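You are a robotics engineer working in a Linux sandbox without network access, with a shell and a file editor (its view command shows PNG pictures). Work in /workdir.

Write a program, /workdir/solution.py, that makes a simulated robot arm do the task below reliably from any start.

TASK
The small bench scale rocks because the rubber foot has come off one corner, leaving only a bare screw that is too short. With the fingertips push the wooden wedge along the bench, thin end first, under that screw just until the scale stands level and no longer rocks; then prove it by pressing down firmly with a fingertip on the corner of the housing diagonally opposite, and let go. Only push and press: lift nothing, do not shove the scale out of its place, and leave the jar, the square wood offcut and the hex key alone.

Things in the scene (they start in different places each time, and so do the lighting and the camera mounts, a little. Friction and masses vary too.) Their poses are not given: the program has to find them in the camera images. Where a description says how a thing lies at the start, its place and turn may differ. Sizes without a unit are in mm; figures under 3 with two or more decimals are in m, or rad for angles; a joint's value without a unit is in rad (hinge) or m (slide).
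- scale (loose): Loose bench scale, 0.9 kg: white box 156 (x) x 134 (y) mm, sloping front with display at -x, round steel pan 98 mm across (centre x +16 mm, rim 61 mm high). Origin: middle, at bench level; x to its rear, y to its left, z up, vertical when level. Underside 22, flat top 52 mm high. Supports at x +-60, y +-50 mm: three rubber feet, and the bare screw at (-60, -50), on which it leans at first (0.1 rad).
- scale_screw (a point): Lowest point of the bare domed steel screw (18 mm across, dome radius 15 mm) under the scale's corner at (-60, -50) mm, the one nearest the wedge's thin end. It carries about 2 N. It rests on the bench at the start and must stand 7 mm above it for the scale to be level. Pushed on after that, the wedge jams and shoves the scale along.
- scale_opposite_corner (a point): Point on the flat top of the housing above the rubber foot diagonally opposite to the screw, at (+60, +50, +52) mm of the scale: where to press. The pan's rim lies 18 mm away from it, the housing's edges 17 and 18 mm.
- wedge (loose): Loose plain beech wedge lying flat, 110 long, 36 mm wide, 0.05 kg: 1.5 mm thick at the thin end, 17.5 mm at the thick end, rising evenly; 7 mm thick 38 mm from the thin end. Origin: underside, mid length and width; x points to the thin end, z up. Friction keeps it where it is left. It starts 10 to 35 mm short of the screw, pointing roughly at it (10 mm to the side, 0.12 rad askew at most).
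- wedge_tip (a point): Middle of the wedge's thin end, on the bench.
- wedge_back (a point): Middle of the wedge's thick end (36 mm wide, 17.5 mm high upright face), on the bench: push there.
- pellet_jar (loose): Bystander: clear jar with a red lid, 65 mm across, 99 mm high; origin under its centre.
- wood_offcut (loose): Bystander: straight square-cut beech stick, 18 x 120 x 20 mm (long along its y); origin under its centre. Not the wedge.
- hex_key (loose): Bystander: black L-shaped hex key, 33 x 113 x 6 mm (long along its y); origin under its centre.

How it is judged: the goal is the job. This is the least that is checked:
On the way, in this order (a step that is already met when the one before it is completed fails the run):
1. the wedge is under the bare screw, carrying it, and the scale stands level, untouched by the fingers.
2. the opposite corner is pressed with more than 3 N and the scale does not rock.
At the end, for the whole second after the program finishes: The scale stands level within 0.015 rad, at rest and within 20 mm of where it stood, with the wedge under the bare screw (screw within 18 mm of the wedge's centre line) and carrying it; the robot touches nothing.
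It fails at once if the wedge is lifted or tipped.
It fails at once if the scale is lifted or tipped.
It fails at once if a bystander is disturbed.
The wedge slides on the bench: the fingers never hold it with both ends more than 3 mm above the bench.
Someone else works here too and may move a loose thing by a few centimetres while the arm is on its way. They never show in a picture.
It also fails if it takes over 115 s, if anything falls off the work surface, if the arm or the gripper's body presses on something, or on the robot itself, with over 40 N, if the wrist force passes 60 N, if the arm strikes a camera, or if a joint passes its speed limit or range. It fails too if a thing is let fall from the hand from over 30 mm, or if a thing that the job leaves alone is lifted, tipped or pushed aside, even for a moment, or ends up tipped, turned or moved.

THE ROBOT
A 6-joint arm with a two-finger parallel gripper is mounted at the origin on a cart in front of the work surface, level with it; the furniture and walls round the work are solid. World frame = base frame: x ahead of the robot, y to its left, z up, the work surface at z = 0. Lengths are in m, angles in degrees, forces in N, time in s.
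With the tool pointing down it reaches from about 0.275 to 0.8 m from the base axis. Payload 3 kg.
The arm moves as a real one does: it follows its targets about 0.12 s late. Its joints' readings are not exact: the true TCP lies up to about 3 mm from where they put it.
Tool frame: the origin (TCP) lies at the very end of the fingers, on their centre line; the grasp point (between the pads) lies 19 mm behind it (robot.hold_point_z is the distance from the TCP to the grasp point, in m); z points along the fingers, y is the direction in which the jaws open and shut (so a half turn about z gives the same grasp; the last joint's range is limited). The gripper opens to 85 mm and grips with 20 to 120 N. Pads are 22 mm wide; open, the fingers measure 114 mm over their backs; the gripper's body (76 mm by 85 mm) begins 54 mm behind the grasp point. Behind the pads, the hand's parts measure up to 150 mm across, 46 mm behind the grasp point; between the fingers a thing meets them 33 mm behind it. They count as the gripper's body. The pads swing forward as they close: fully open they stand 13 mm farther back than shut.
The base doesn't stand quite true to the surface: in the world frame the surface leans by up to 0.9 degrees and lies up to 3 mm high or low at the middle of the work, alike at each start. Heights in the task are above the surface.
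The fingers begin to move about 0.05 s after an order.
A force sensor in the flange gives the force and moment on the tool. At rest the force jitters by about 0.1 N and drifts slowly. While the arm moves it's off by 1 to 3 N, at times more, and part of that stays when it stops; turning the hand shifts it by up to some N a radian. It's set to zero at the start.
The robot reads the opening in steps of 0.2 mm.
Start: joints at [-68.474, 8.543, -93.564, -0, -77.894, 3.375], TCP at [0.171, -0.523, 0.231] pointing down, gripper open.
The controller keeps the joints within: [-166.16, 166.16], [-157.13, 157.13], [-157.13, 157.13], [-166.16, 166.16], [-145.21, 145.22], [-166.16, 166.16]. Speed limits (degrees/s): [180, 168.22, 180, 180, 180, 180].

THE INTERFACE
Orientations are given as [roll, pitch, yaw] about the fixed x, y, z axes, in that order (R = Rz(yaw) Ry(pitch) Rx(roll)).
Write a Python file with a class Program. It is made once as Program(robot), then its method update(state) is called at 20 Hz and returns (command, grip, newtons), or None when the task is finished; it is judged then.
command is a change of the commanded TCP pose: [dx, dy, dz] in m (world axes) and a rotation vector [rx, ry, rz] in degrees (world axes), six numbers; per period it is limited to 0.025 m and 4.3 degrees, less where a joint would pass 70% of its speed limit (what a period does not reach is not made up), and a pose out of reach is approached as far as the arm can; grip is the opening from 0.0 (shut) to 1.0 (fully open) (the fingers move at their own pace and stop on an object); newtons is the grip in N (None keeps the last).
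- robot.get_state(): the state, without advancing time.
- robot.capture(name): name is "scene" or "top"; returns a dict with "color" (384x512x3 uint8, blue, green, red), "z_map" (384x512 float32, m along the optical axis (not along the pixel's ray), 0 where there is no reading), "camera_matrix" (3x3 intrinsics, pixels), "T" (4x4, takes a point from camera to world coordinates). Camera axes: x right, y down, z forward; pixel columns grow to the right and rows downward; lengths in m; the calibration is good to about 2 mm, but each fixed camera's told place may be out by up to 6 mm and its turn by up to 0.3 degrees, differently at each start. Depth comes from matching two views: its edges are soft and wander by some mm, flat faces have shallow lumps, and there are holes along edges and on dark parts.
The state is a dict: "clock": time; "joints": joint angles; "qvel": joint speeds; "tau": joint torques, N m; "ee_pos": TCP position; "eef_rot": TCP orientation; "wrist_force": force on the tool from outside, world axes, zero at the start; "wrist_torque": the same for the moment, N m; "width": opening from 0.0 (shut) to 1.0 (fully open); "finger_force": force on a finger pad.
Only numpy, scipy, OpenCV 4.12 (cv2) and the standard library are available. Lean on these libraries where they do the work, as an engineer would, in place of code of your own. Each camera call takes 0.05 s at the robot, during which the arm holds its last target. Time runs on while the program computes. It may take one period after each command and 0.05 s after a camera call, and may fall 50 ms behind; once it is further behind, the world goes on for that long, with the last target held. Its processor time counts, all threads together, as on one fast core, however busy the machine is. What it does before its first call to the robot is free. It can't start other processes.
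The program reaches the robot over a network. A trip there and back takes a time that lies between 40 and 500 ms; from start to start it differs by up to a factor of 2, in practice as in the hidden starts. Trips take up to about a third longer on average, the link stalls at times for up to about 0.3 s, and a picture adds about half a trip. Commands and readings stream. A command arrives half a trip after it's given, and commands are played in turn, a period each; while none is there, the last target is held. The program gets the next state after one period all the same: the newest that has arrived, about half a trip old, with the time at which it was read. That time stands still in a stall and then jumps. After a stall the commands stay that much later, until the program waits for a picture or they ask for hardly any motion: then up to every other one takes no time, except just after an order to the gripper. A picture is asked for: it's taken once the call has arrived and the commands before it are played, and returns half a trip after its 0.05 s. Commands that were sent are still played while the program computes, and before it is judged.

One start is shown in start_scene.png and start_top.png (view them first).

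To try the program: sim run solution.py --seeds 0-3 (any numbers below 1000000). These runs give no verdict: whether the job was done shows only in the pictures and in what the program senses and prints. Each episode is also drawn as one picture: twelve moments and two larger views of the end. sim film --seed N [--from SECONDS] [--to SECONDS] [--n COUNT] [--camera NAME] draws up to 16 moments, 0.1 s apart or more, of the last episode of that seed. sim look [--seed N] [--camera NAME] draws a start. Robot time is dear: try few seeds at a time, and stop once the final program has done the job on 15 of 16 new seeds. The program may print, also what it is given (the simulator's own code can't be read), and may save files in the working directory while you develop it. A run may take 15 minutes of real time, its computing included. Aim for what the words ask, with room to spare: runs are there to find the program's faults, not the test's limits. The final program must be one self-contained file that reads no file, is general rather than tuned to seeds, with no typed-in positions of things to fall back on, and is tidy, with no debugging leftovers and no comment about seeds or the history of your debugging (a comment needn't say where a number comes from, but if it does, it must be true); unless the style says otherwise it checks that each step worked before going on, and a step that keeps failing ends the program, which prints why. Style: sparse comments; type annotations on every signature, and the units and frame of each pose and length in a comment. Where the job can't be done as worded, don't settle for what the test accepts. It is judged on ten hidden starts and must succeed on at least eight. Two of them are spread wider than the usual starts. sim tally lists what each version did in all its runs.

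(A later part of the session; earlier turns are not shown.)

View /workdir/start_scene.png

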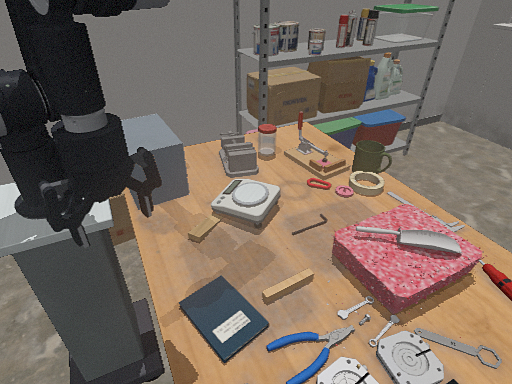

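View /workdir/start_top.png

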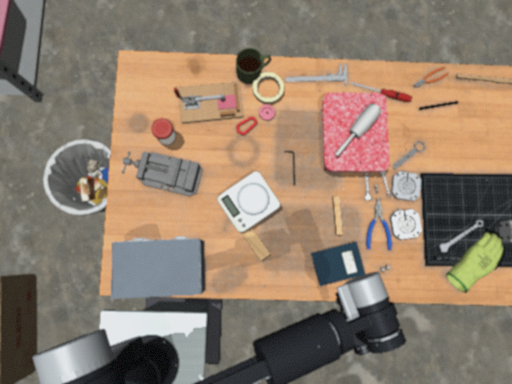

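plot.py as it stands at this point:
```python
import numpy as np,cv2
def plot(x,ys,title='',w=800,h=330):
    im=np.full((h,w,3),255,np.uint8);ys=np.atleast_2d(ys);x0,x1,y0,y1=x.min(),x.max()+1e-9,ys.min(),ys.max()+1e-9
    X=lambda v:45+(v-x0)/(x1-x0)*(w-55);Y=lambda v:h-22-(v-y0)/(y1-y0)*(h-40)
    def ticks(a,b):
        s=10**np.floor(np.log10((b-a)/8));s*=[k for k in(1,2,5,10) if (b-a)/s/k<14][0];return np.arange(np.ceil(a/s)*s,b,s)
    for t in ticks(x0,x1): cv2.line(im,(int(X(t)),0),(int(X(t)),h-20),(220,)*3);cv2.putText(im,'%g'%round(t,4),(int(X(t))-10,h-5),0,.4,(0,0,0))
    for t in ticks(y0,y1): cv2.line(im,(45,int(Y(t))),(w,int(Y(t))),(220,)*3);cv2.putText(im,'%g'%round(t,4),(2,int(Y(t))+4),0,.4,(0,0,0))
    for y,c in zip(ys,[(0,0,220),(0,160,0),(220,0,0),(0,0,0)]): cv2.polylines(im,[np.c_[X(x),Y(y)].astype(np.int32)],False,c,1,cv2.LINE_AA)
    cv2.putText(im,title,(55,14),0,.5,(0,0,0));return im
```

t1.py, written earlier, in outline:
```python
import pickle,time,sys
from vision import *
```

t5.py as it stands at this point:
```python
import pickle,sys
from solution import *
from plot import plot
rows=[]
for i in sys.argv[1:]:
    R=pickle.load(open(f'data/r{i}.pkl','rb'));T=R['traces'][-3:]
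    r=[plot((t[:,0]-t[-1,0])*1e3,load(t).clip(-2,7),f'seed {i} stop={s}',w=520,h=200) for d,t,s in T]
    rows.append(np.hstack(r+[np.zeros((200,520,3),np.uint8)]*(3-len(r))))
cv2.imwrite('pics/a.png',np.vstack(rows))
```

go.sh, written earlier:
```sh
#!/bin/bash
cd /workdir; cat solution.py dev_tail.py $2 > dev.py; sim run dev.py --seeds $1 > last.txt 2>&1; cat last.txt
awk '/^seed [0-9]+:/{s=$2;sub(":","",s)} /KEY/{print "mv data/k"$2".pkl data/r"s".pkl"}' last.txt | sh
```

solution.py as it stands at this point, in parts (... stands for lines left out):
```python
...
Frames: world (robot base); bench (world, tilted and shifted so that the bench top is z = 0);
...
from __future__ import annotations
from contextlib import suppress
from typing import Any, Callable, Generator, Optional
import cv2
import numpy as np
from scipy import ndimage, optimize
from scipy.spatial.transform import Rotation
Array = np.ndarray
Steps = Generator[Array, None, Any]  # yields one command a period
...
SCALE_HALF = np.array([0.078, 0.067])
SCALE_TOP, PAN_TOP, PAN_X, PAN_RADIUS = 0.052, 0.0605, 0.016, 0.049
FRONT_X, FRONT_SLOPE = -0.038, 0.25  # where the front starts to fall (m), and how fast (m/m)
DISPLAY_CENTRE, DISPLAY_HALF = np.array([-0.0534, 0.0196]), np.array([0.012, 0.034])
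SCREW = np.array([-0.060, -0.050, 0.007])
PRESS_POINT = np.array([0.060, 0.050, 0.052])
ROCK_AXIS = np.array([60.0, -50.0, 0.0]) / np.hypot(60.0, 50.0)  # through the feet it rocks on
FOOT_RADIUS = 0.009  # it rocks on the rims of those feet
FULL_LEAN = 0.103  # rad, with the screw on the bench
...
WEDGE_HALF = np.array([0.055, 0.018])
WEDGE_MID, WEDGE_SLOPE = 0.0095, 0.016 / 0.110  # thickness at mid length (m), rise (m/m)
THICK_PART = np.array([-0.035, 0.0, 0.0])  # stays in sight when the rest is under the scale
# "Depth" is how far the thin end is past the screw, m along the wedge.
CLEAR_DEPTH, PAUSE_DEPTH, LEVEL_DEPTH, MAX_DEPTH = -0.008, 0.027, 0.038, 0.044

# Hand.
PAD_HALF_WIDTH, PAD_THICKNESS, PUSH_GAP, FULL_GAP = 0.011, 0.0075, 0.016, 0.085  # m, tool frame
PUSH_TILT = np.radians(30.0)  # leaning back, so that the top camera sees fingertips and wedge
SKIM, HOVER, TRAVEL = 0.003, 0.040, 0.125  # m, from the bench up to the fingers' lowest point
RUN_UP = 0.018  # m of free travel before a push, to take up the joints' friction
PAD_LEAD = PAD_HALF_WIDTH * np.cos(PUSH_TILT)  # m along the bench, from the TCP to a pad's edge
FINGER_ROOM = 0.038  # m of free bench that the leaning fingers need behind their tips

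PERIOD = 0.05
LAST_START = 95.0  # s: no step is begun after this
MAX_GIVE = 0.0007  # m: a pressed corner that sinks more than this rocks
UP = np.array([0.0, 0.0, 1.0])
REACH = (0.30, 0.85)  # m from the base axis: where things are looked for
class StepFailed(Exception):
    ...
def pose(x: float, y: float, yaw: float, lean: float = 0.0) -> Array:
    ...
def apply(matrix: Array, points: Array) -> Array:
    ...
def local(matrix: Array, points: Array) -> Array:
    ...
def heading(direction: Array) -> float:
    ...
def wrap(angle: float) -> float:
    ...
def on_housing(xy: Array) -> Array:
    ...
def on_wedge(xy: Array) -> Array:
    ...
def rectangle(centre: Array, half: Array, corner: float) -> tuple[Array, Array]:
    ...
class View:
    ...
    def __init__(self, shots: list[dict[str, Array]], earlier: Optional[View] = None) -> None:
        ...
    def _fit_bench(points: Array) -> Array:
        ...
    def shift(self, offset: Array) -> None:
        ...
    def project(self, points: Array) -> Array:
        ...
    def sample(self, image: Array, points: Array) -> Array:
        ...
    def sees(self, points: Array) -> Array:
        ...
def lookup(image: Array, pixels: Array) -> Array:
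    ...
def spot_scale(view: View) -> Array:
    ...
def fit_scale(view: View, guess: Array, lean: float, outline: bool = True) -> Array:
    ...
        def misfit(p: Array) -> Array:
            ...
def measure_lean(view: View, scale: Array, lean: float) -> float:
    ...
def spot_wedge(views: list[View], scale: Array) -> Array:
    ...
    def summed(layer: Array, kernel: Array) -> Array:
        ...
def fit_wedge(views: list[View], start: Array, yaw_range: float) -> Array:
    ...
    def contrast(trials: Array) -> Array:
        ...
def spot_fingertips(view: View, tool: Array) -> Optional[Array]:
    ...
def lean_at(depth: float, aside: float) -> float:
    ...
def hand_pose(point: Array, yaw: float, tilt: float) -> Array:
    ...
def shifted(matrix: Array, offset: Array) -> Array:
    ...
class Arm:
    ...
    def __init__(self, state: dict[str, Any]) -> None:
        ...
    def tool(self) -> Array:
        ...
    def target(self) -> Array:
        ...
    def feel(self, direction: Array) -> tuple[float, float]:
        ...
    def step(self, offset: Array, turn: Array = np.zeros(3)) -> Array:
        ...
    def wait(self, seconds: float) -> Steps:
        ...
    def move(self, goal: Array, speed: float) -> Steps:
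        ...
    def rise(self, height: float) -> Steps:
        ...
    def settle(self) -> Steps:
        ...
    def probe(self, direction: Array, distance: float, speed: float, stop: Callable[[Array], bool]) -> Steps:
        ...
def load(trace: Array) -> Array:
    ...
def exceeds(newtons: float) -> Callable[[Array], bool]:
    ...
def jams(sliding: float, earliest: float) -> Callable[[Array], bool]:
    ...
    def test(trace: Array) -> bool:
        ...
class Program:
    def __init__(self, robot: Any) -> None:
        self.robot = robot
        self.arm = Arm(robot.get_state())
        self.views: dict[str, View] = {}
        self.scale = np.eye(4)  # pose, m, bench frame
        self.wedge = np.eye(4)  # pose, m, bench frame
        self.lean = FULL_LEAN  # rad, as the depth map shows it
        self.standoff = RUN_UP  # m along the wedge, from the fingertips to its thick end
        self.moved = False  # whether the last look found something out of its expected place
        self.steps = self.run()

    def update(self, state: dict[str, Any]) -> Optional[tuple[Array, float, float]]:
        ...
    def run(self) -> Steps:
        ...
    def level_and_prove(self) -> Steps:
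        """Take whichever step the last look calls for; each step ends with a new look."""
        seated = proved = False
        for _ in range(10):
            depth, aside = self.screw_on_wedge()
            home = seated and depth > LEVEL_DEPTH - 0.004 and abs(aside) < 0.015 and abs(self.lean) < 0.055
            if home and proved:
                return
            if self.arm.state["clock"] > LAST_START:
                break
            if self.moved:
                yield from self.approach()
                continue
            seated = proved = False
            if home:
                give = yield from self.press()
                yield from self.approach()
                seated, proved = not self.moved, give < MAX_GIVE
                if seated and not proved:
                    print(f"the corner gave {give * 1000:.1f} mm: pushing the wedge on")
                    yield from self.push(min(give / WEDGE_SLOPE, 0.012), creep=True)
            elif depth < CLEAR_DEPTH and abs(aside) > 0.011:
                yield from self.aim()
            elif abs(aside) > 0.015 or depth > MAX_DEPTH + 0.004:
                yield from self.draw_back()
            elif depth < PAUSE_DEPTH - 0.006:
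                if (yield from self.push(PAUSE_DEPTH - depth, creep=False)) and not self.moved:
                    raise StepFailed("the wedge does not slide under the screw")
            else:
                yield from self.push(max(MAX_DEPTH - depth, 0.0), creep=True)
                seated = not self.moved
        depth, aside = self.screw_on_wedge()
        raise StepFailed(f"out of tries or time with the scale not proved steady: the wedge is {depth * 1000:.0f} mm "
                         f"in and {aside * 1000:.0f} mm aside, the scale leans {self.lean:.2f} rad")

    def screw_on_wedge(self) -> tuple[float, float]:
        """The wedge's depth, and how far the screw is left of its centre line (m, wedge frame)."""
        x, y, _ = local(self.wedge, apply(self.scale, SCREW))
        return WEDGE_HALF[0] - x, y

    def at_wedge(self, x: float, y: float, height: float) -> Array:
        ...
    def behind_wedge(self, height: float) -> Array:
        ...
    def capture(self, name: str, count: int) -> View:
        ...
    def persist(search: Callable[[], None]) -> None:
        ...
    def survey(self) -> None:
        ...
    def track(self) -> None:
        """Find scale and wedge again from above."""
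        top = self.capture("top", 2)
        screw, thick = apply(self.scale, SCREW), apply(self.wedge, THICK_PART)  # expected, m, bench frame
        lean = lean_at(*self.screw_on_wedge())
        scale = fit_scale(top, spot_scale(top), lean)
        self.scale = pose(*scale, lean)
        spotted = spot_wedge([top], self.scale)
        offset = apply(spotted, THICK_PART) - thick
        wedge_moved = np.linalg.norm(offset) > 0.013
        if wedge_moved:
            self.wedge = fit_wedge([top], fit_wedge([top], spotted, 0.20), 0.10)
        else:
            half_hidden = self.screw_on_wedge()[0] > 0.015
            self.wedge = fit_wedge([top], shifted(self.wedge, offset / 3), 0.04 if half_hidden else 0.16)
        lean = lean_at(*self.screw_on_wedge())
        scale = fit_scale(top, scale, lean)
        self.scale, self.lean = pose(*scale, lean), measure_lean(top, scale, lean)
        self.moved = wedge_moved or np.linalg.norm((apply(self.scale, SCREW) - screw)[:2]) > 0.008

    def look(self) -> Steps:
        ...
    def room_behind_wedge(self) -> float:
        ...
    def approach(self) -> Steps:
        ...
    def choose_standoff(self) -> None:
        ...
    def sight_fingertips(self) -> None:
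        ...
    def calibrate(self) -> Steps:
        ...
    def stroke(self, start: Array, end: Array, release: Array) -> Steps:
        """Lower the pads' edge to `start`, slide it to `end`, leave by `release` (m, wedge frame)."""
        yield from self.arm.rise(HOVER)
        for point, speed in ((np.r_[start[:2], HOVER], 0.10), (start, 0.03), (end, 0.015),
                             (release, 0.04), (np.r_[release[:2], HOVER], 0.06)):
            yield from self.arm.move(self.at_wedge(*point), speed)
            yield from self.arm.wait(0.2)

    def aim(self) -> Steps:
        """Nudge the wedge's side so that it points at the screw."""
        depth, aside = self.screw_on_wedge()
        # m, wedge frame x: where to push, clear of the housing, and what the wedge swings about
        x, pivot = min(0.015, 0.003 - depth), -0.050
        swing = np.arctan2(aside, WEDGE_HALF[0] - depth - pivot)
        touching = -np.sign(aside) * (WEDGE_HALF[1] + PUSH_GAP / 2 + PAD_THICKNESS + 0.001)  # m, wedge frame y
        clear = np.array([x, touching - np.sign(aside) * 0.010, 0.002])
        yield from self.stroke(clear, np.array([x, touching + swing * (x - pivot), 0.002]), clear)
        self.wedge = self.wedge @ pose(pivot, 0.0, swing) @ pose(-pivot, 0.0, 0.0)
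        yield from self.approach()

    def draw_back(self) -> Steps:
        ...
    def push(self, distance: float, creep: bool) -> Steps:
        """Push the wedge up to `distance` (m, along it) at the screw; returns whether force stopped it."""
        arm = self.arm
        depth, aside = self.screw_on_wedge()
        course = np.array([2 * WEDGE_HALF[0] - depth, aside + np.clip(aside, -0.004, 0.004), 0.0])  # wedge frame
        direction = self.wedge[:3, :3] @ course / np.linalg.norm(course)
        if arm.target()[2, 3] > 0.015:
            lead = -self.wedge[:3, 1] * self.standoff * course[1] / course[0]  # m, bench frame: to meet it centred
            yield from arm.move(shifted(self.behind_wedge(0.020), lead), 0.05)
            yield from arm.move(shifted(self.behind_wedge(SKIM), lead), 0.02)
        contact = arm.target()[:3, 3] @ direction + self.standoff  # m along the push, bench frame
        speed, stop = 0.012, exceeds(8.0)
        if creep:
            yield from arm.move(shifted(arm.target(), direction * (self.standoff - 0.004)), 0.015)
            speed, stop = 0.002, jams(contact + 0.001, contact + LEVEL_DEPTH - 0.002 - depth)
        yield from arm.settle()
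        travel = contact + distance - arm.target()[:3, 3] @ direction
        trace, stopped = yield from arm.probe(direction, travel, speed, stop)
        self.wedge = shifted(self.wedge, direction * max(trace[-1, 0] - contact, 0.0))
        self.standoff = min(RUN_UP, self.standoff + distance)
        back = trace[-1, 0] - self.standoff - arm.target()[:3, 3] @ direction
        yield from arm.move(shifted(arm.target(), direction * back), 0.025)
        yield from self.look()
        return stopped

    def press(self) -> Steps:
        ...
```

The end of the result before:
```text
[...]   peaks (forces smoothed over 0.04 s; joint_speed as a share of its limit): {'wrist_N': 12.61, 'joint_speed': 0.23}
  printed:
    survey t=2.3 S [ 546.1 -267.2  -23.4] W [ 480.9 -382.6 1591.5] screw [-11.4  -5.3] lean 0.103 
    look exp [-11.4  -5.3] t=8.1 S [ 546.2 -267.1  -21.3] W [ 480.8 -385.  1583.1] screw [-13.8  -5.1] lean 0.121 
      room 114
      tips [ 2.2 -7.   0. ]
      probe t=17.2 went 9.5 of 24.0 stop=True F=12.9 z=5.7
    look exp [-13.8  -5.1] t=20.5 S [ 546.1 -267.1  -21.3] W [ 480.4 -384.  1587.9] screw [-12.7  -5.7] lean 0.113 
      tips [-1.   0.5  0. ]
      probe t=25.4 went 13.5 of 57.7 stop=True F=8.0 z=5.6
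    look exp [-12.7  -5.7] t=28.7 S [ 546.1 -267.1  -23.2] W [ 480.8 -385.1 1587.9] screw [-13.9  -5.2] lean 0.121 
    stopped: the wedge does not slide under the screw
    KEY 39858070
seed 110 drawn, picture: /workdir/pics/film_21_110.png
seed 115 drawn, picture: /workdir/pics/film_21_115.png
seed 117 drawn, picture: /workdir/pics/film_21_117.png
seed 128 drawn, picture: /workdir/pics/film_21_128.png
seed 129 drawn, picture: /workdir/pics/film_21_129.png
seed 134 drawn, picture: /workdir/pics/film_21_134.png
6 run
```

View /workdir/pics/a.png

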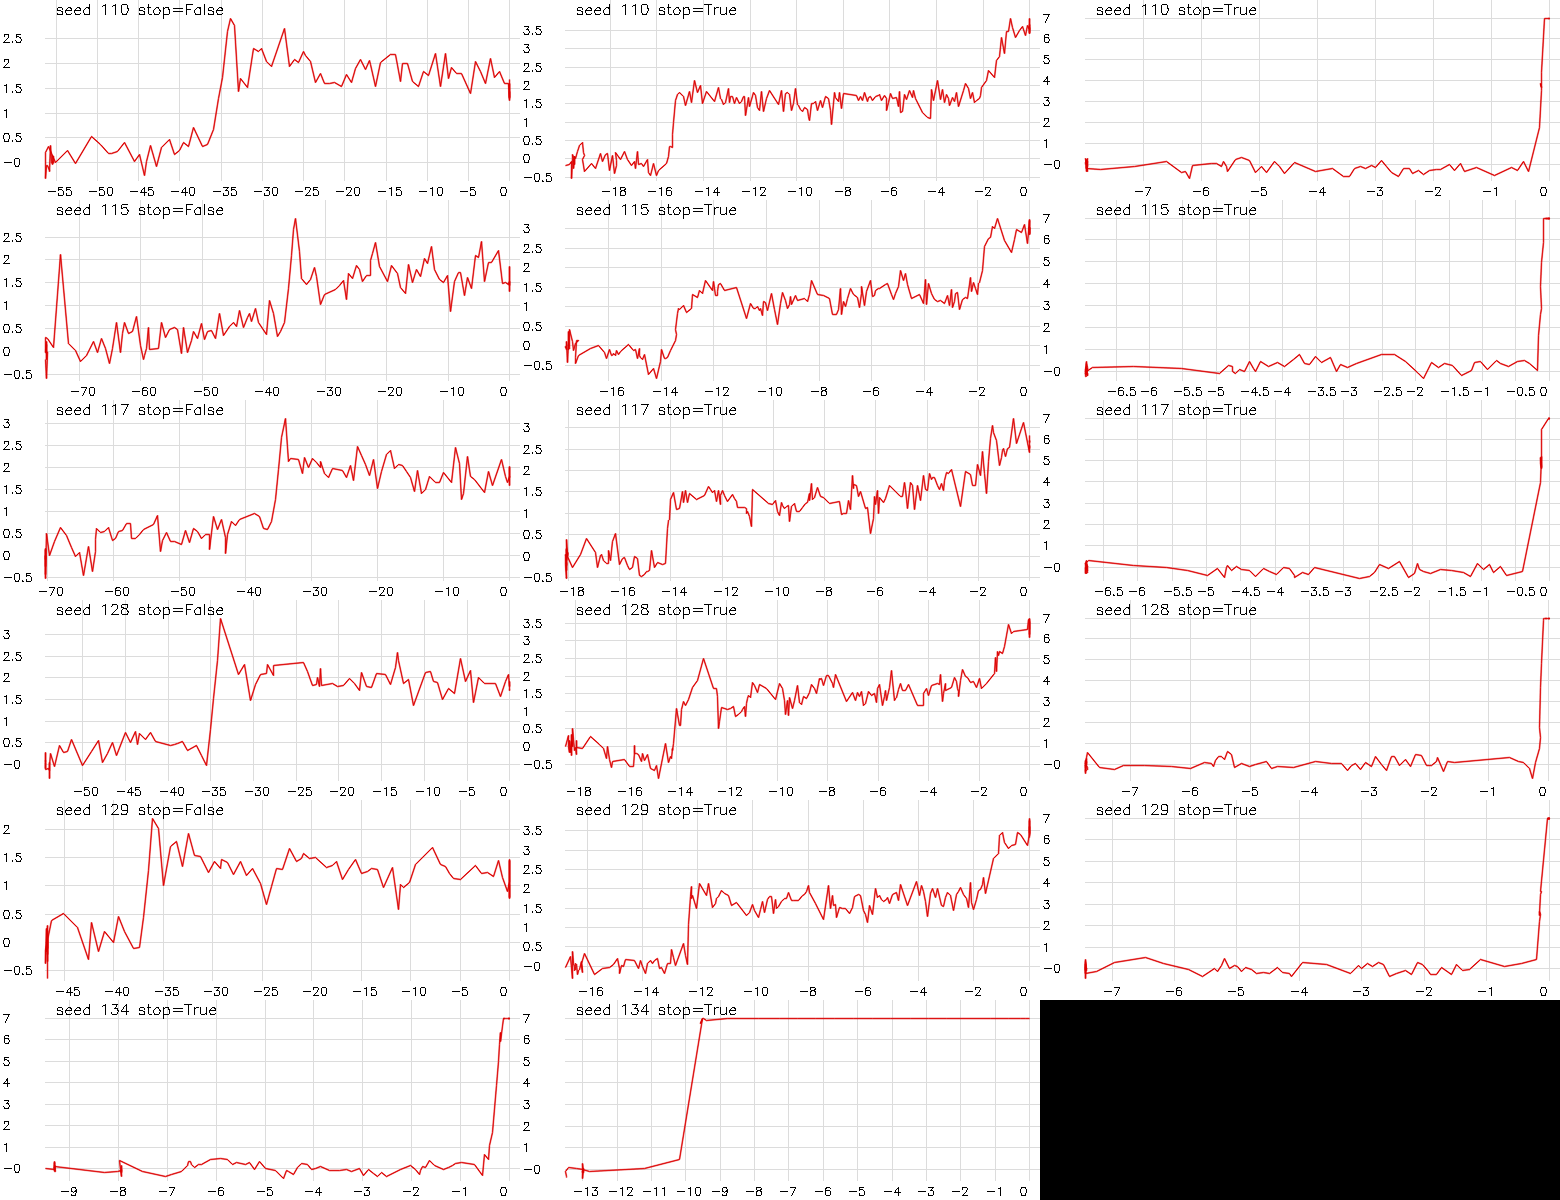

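```bash
cd /workdir; cat > t8.py <<'E'
import pickle,sys
from solution import *
from plot import plot
from t1 import draw
rows=[]
for i in sys.argv[1:]:
    R=pickle.load(open(f'data/r{i}.pkl','rb'));W=R['looks'][2][2]
    t=np.array([l[0]['clock'] for l in R['log']]);P=local(W,np.array([l[1][:3,3] for l in R['log']]))*1e3;C=local(W,np.array([l[2][:3,3] for l in R['log']]))*1e3
    m=(t>20)&(t<50)
    rows.append(plot(t[m],np.array([P[m,2]-5.5,P[m,1],C[m,2]-5.5,C[m,1]]).clip(-7,9),f'{i} red z, green y',w=900,h=260))
rows+=[0*rows[0]]*(len(rows)%2)
cv2.imwrite('pics/a.png',np.vstack([np.hstack(rows[i:i+2]) for i in range(0,len(rows),2)]))
E
cat > t9.py <<'E'
import pickle,sys
from solution import *
from t1 import draw
rows=[]
for i in sys.argv[1:]:
    R=pickle.load(open(f'data/r{i}.pkl','rb'));r=[]
    for j,name in ((0,'scene'),(1,'top'),(-3,'top'),(-2,'top')):
        n,S,W,tool,cams=R['looks'][j];e=type('E',(),dict(bench=None,camera=cams[name]))
        r.append(draw(View([c for k,c in R['shots'][:n] if k==name][-2:],e),S,W))
    rows.append(np.hstack(r))
cv2.imwrite('pics/b.png',np.vstack(rows))
E
python3 t8.py 110 115 117 128 129 134; python3 t9.py 110 117 128 129
```

View /workdir/pics/a.png

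View /workdir/pics/b.png

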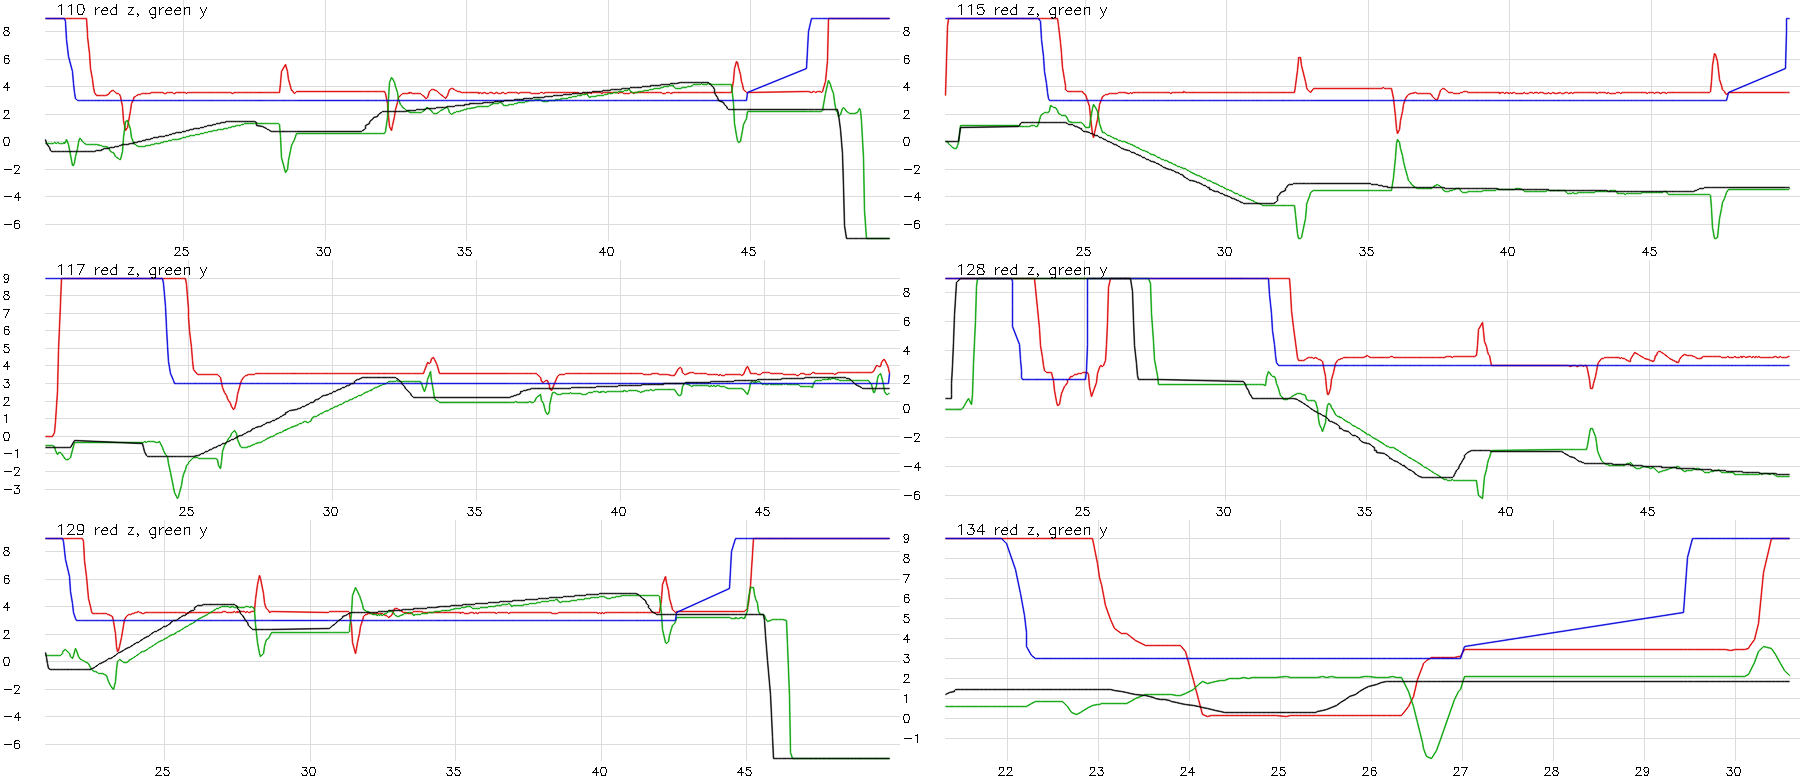

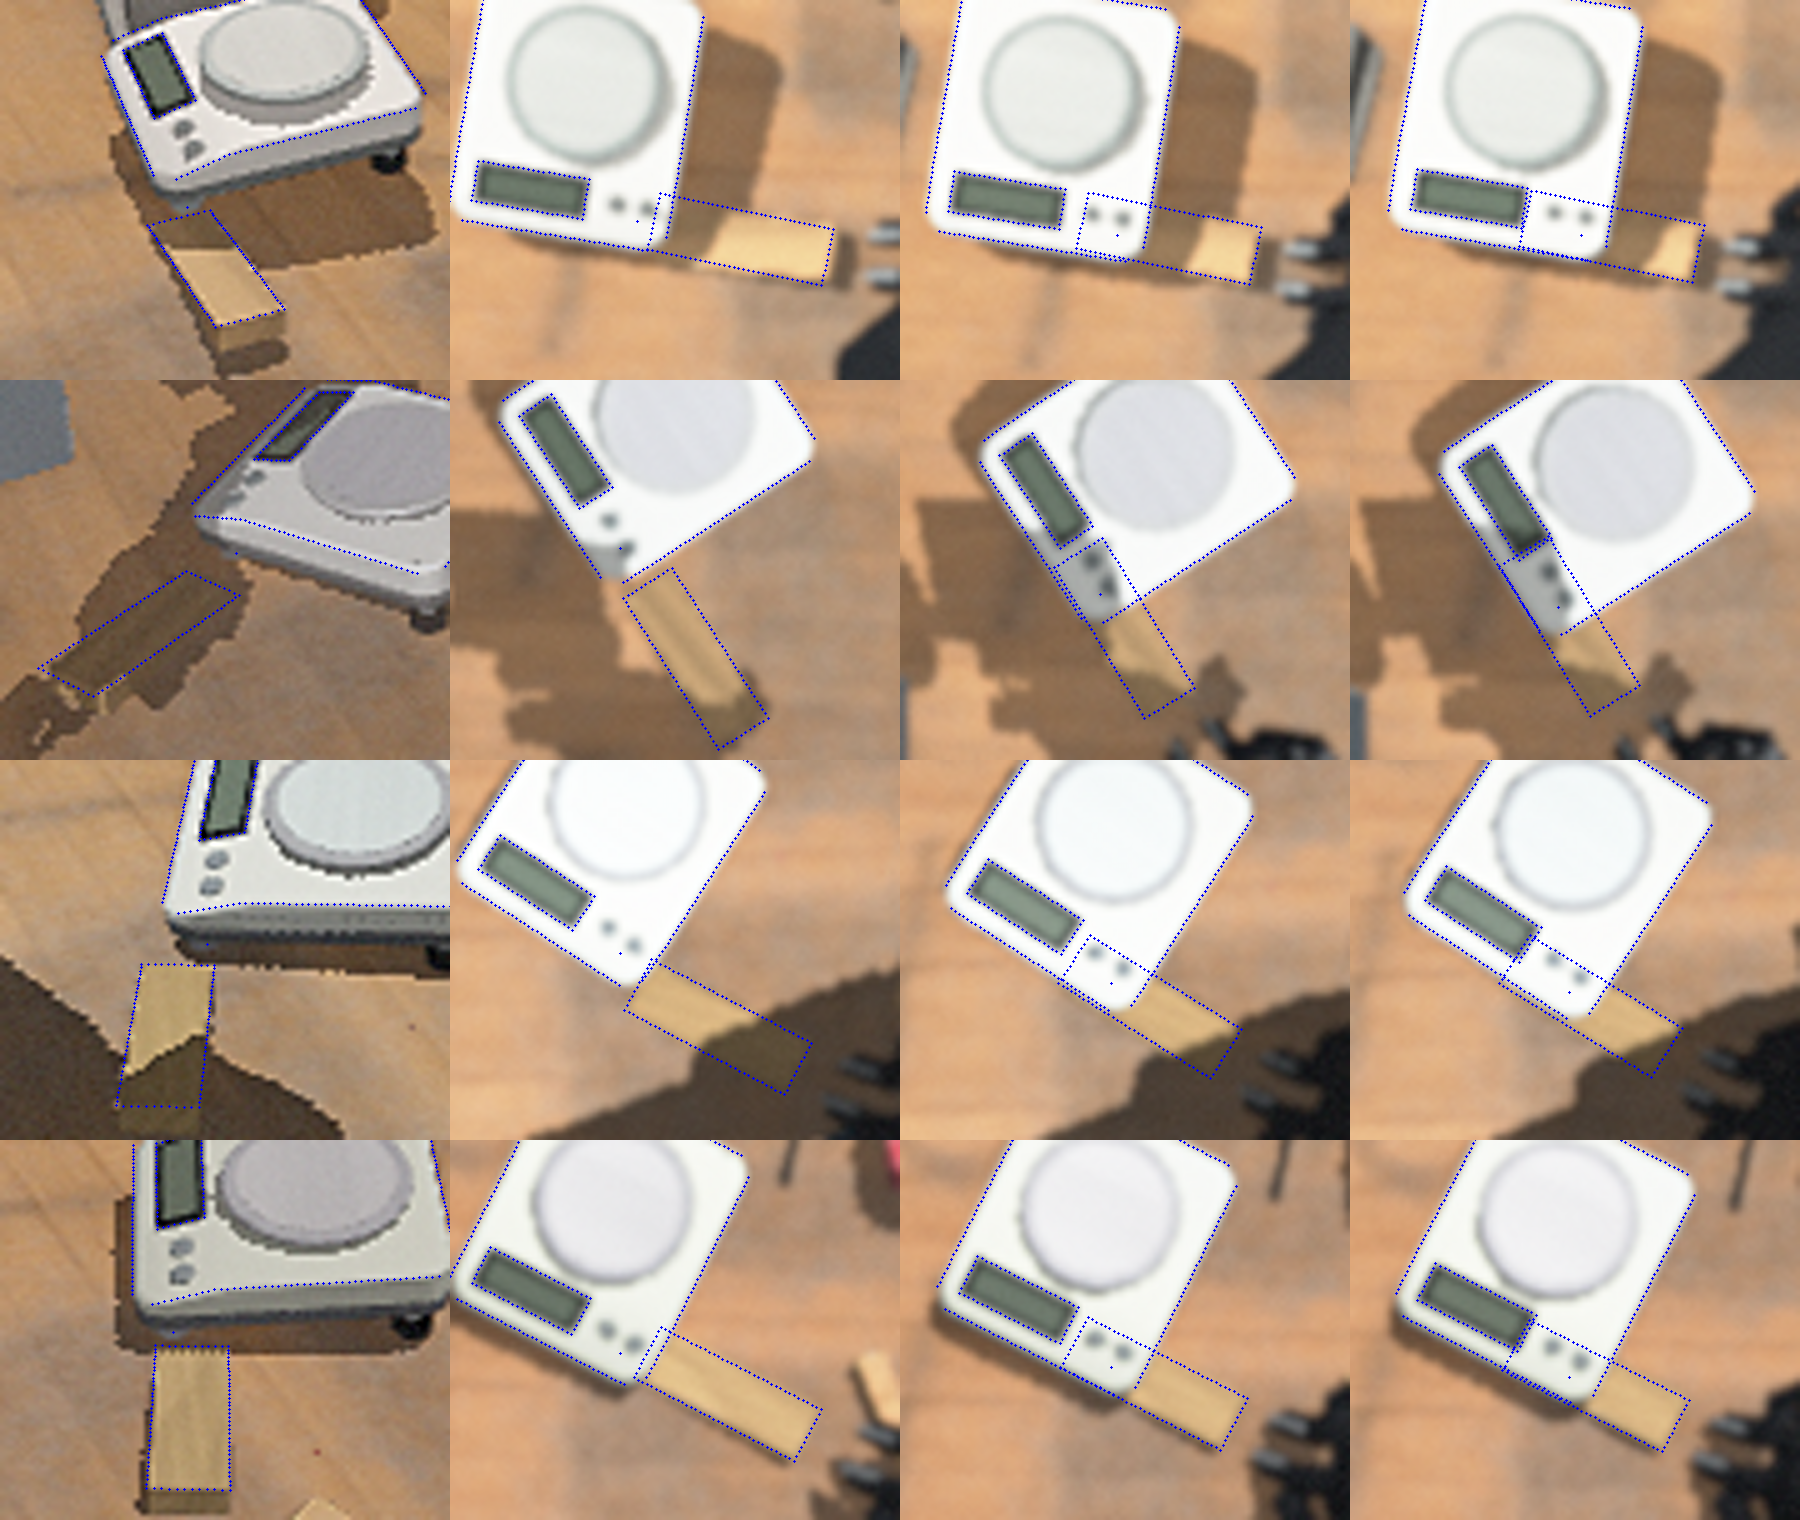

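```bash
cd /workdir; cat > build2.py <<'E'
s=open('solution.py').read()
def rep(a,b):
    global s
    assert s.count(a)==1,a
    s=s.replace(a,b)
rep("SKIM, HOVER, TRAVEL = 0.003,","SKIM, HOVER, TRAVEL = 0.0035,")
rep('''        speed, stop = 0.012, exceeds(8.0)
        if creep:
            yield from arm.move(shifted(arm.target(), direction * (self.standoff - 0.004)), 0.015)
            speed, stop = 0.002, jams(contact + 0.001, contact + LEVEL_DEPTH - 0.002 - depth)
        yield from arm.settle()
''','''        for _ in range(24):  # joints that reverse quickly dip the fingers onto the bench
            yield arm.step(direction * 0.0025 * PERIOD)
        speed, stop = 0.012, exceeds(8.0)
        if creep:
            free = max(contact - 0.003 - arm.target()[:3, 3] @ direction, 0.0)  # m along the push
            yield from arm.move(shifted(arm.target(), direction * free), 0.012)
            speed, stop = 0.002, jams(contact + 0.001, contact + LEVEL_DEPTH - 0.004 - depth)
''')
rep("depth > LEVEL_DEPTH - 0.004 and abs(aside) < 0.015 and abs(self.lean) < 0.055","depth > LEVEL_DEPTH - 0.006 and abs(aside) < 0.015 and abs(self.lean) < 0.065")
rep('''        seated = proved = False
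        for _ in range(10):''','''        seated = proved = balked = False
        for _ in range(10):''')
rep('''                if (yield from self.push(PAUSE_DEPTH - depth, creep=False)) and not self.moved:
                    raise StepFailed("the wedge does not slide under the screw")
''','''                if (yield from self.push(PAUSE_DEPTH - depth, creep=False)):
                    if balked:
                        raise StepFailed("the wedge does not slide under the screw")
                    balked = True
                    yield from self.approach()
''')
rep('''        clear = np.array([x, touching - np.sign(aside) * 0.010, 0.002])
        yield from self.stroke(clear, np.array([x, touching + swing * (x - pivot), 0.002]), clear)
''','''        start = np.array([x, touching - np.sign(aside) * 0.010, 0.003])  # m, wedge frame
        end = np.array([x, touching + swing * (x - pivot), 0.003])
        yield from self.stroke(start, end, start + UP * 0.004)
''')
rep("(end, 0.015)","(end, 0.010)")
rep('''        wedge_moved = np.linalg.norm(offset) > 0.013
''','''        turn = wrap(heading(spotted[:3, 0]) - heading(self.wedge[:3, 0]))
        half_hidden = self.screw_on_wedge()[0] > 0.015
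        wedge_moved = np.linalg.norm(offset) > 0.013 or (abs(turn) > 0.25 and not half_hidden)
''')
rep("            half_hidden = self.screw_on_wedge()[0] > 0.015\n            self.wedge","            self.wedge")
open('solution.py','w').write(s)
E
python3 build2.py
cat > hA.py <<'E'
Dev=Program
class Program(Dev):
    SW,FW=.25,0.
    def calibrate(s):
        yield from super().calibrate()
        old=s.wedge;sg=np.sign(s.SW);t=-sg*.0345;a=np.array([.012,t-sg*.01,.003])
        yield from s.stroke(a,np.array([.012,t+s.SW*.062,.003]),a+UP*.004)
        if s.FW:
            s.wedge=s.wedge@pose(-.05,0,s.SW)@pose(.05,0,0);d=s.FW-s.screw_on_wedge()[0]
            yield from s.stroke(np.array([-.088,0,.004]),np.array([-.074+d,0,.004]),np.array([-.084+d,0,.006]))
        s.wedge=old;print('--- wedge misplaced')
        yield from s.approach()
E
(cat hA.py; echo "Program.SW,Program.FW=-.31,.004") > hB.py
cat > hC.py <<'E'
_j=jams;_n=[0]
def jams(sl,ea):
    _n[0]+=1
    return (lambda tr: tr[-1,0]>ea-.003) if _n[0]==1 else _j(sl,ea)
E
./go.sh 134; ./go.sh 7 hA.py; ./go.sh 3 hB.py; ./go.sh 4 hC.py; python3 t5.py 134 7 3 4; cp pics/a.png pics/b.png; python3 t8.py 134 4
```

View /workdir/pics/b.png

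View /workdir/pics/a.png

```text
seed 134: ran (69.05 s, 4.17 s of it while the program computed)
  peaks (forces smoothed over 0.04 s; joint_speed as a share of its limit): {'wrist_N': 21.9, 'joint_speed': 0.23}
  printed:
    survey t=2.3 S [ 546.1 -267.2  -23.4] W [ 480.9 -382.6 1591.5] screw [-11.4  -5.3] lean 0.103 
    look exp [-11.4  -5.3] t=8.1 S [ 546.2 -267.1  -21.3] W [ 480.8 -385.  1583.1] screw [-13.8  -5.1] lean 0.121 
      room 114
      tips [ 2.2 -7.   0. ]
      probe t=17.2 went 9.5 of 24.0 stop=True F=12.9 z=5.7
    look exp [-13.8  -5.1] t=20.5 S [ 546.1 -267.1  -21.3] W [ 480.4 -384.  1587.9] screw [-12.7  -5.7] lean 0.113 
      tips [-1.   0.5  0. ]
      probe t=29.1 went 55.7 of 54.7 stop=False F=1.3 z=9.6
    look exp [26.7 -2.6] t=32.4 S [ 546.1 -267.   -25.9] W [ 485.  -345.5 1568.2] screw [25.1  0.3] lean 0.037 
      probe t=45.1 went 27.5 of 21.9 stop=True F=2.8 z=9.6
    look exp [39.4  0.2] t=48.5 S [ 545.9 -266.2  -37.9] W [ 485.1 -329.1 1560.6] screw [39.8  1.2] lean 0.015 
      probe t=58.6 went 7.2 of 16.0 stop=True F=21.5 z=54.4
      give 0.21
    look exp [39.8  1.2] t=66.0 S [ 546.  -266.2  -37.4] W [ 484.8 -329.  1554.2] screw [40.   0.9] lean 0.010 
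      room 171
    done: the scale stands level on the wedge and did not rock when pressed
    KEY 39858070
seed 134 drawn, picture: /workdir/pics/film_22_134.png
1 run
seed 7: ran (88.35 s, 5.61 s of it while the program computed)
  peaks (forces smoothed over 0.04 s; joint_speed as a share of its limit): {'wrist_N': 16.73, 'joint_speed': 0.25}
  printed:
    survey t=1.8 S [ 466.  -291.  -611.1] W [ 347.7 -348.6 1039.3] screw [-9.1 -8.9] lean 0.103 
    look exp [-9.1 -8.9] t=6.8 S [ 466.  -291.  -611.2] W [ 347.4 -350.2 1026.1] screw [-10.8  -7.5] lean 0.101 
      room 104
      tips [ 1.5 -0.3  0. ]
      probe t=15.6 went 9.4 of 24.0 stop=True F=15.6 z=5.4
    look exp [-10.8  -7.5] t=18.4 S [ 466.  -291.  -611.2] W [ 347.2 -350.5 1026.1] screw [-11.2  -7.5] lean 0.104 
      tips [-0.1 -1.1  0. ]
    --- wedge misplaced
    look exp [-11.2  -7.5] t=29.6 S [ 466.  -291.  -610.8] W [ 335.3 -347.1 1195.7] screw [-10.2 -30.9] lean 0.090 
      room 90
    look exp [-14.2  -0. ] t=41.6 S [ 466. -291. -611.] W [ 344.9 -353.8 1013.6] screw [-15.2  -6.9] lean 0.104 
      room 101
      probe t=51.1 went 59.3 of 57.2 stop=False F=1.1 z=9.6
    look exp [26.7 -3.2] t=53.8 S [ 465.8 -291.1 -610.4] W [ 371.5 -320.1  992.4] screw [27.3 -1.4] lean 0.027 
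      probe t=66.2 went 23.9 of 19.7 stop=True F=3.0 z=9.6
    look exp [41.1 -0.9] t=68.8 S [ 466.1 -290.4 -617.2] W [ 379.5 -309.   984.8] screw [39.7 -0.4] lean -0.009 
      probe t=78.7 went 8.4 of 16.0 stop=True F=15.6 z=53.2
      give 0.24
    look exp [39.7 -0.4] t=85.5 S [ 466.1 -290.4 -616.8] W [ 379.8 -308.8  982.3] screw [40.1 -0.2] lean 0.003 
      room 158
    done: the scale stands level on the wedge and did not rock when pressed
    KEY 36841384
seed 7 drawn, picture: /workdir/pics/film_23_7.png
1 run
seed 3: ran (100.06 s, 6.15 s of it while the program computed)
  peaks (forces smoothed over 0.04 s; joint_speed as a share of its limit): {'wrist_N': 20.76, 'joint_speed': 0.26}
  printed:
    survey t=1.9 S [ 472.4 -211.3 -554.1] W [ 348.5 -283.5  944.6] screw [-21.5  -1.8] lean 0.103 
    look exp [-21.5  -1.8] t=7.6 S [ 472.4 -211.3 -553.9] W [ 348.2 -285.   939.8] screw [-22.9  -0.8] lean 0.103 
      room inf
      tips [ 1.1 -2.7  0. ]
      probe t=17.9 went 11.6 of 24.0 stop=True F=20.7 z=3.2
    look exp [-22.9  -0.8] t=21.1 S [ 472.4 -211.2 -553.9] W [ 348.3 -284.9  939.8] screw [-22.8  -0.7] lean 0.119 
      tips [-0.2 -1.1  0. ]
    --- wedge misplaced
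    look exp [-22.8  -0.7] t=40.3 S [ 472.4 -211.2 -553.6] W [ 379.4 -285.9  647.9] screw [ 4.5 41.3] lean 0.112 MOVED
    look exp [ 4.5 41.3] t=44.0 S [ 472.4 -211.2 -553.6] W [ 379.5 -285.7  652.7] screw [ 4.5 40.9] lean 0.106 
      room inf
      room inf
    look exp [-16.   40.9] t=55.6 S [ 472.4 -211.2 -554.3] W [ 364.9 -295.3  705.9] screw [-15.   36.1] lean 0.110 
      room inf
    look exp [-20.3   0. ] t=68.4 S [ 472.4 -211.2 -554.6] W [ 352.3 -286.2  949.6] screw [-21.6   2.6] lean 0.104 
      room inf
      probe t=78.6 went 66.4 of 63.6 stop=False F=1.8 z=9.6
    look exp [26.9  0.7] t=81.6 S [ 472.1 -211.3 -552. ] W [ 379.7 -244.   942. ] screw [28.9  0.5] lean 0.023 
      probe t=93.4 went 26.7 of 18.1 stop=True F=3.0 z=9.5
    look exp [41.6  0.4] t=96.4 S [ 472.4 -210.9 -557.9] W [ 387.3 -233.1  940.8] screw [41.   0.5] lean 0.000 
    stopped: out of tries or time with the scale not proved steady: the wedge is 41 mm in and 1 mm aside, the scale leans 0.00 rad
    KEY 36714421
seed 3 drawn, picture: /workdir/pics/film_24_3.png
1 run
seed 4: ran (85.94 s, 5.33 s of it while the program computed)
  peaks (forces smoothed over 0.04 s; joint_speed as a share of its limit): {'wrist_N': 16.04, 'joint_speed': 0.31}
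  printed:
    survey t=1.5 S [ 590.8 -235.3 -626.8] W [ 470.8 -306.1  889.2] screw [-21.9   8.6] lean 0.103 
    look exp [-21.9   8.6] t=6.4 S [ 590.9 -235.3 -626.3] W [ 469.1 -307.7  880.8] screw [-24.2   8.9] lean 0.098 
      room 165
      tips [-6.4  0.   0. ]
      probe t=13.9 went 7.3 of 24.0 stop=True F=12.9 z=7.6
    look exp [-24.2   8.9] t=16.4 S [ 590.8 -235.3 -626.3] W [ 469.  -307.7  877.2] screw [-24.2   9.1] lean 0.086 
      tips [0.3 0.4 0. ]
      probe t=25.9 went 68.9 of 66.2 stop=False F=1.7 z=9.6
    look exp [26.6  4.2] t=28.1 S [ 590.6 -235.4 -623.8] W [ 499.1 -264.6  869.3] screw [28.3  4.9] lean 0.014 
      probe t=35.5 went 12.4 of 18.7 stop=True F=1.1 z=9.6
    look exp [32.3  4.5] t=37.8 S [ 590.5 -235.5 -623.6] W [ 501.6 -260.8  869.3] screw [32.8  4.4] lean 0.019 
      probe t=47.5 went 8.1 of 16.0 stop=True F=7.5 z=54.5
      give 1.17
    look exp [32.8  4.4] t=54.0 S [ 590.5 -235.4 -623.5] W [ 501.4 -260.7  869.3] screw [32.7  4.2] lean 0.018 
      room 222
    the corner gave 1.2 mm: pushing the wedge on
      probe t=65.0 went 15.2 of 11.0 stop=True F=3.6 z=9.6
    look exp [39.8  3.4] t=67.2 S [ 590.8 -235.1 -628.8] W [ 506.4 -254.1  867.8] screw [40.2  4. ] lean -0.011 
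      probe t=76.8 went 7.2 of 16.0 stop=True F=15.5 z=54.4
      give 0.11
    look exp [40.2  4. ] t=83.2 S [ 590.8 -235.1 -628.5] W [ 506.6 -254.   868.7] screw [40.5  4.1] lean 0.011 
      room 230
    done: the scale stands level on the wedge and did not rock when pressed
    KEY 37713086
seed 4 drawn, picture: /workdir/pics/film_25_4.png
1 run
```

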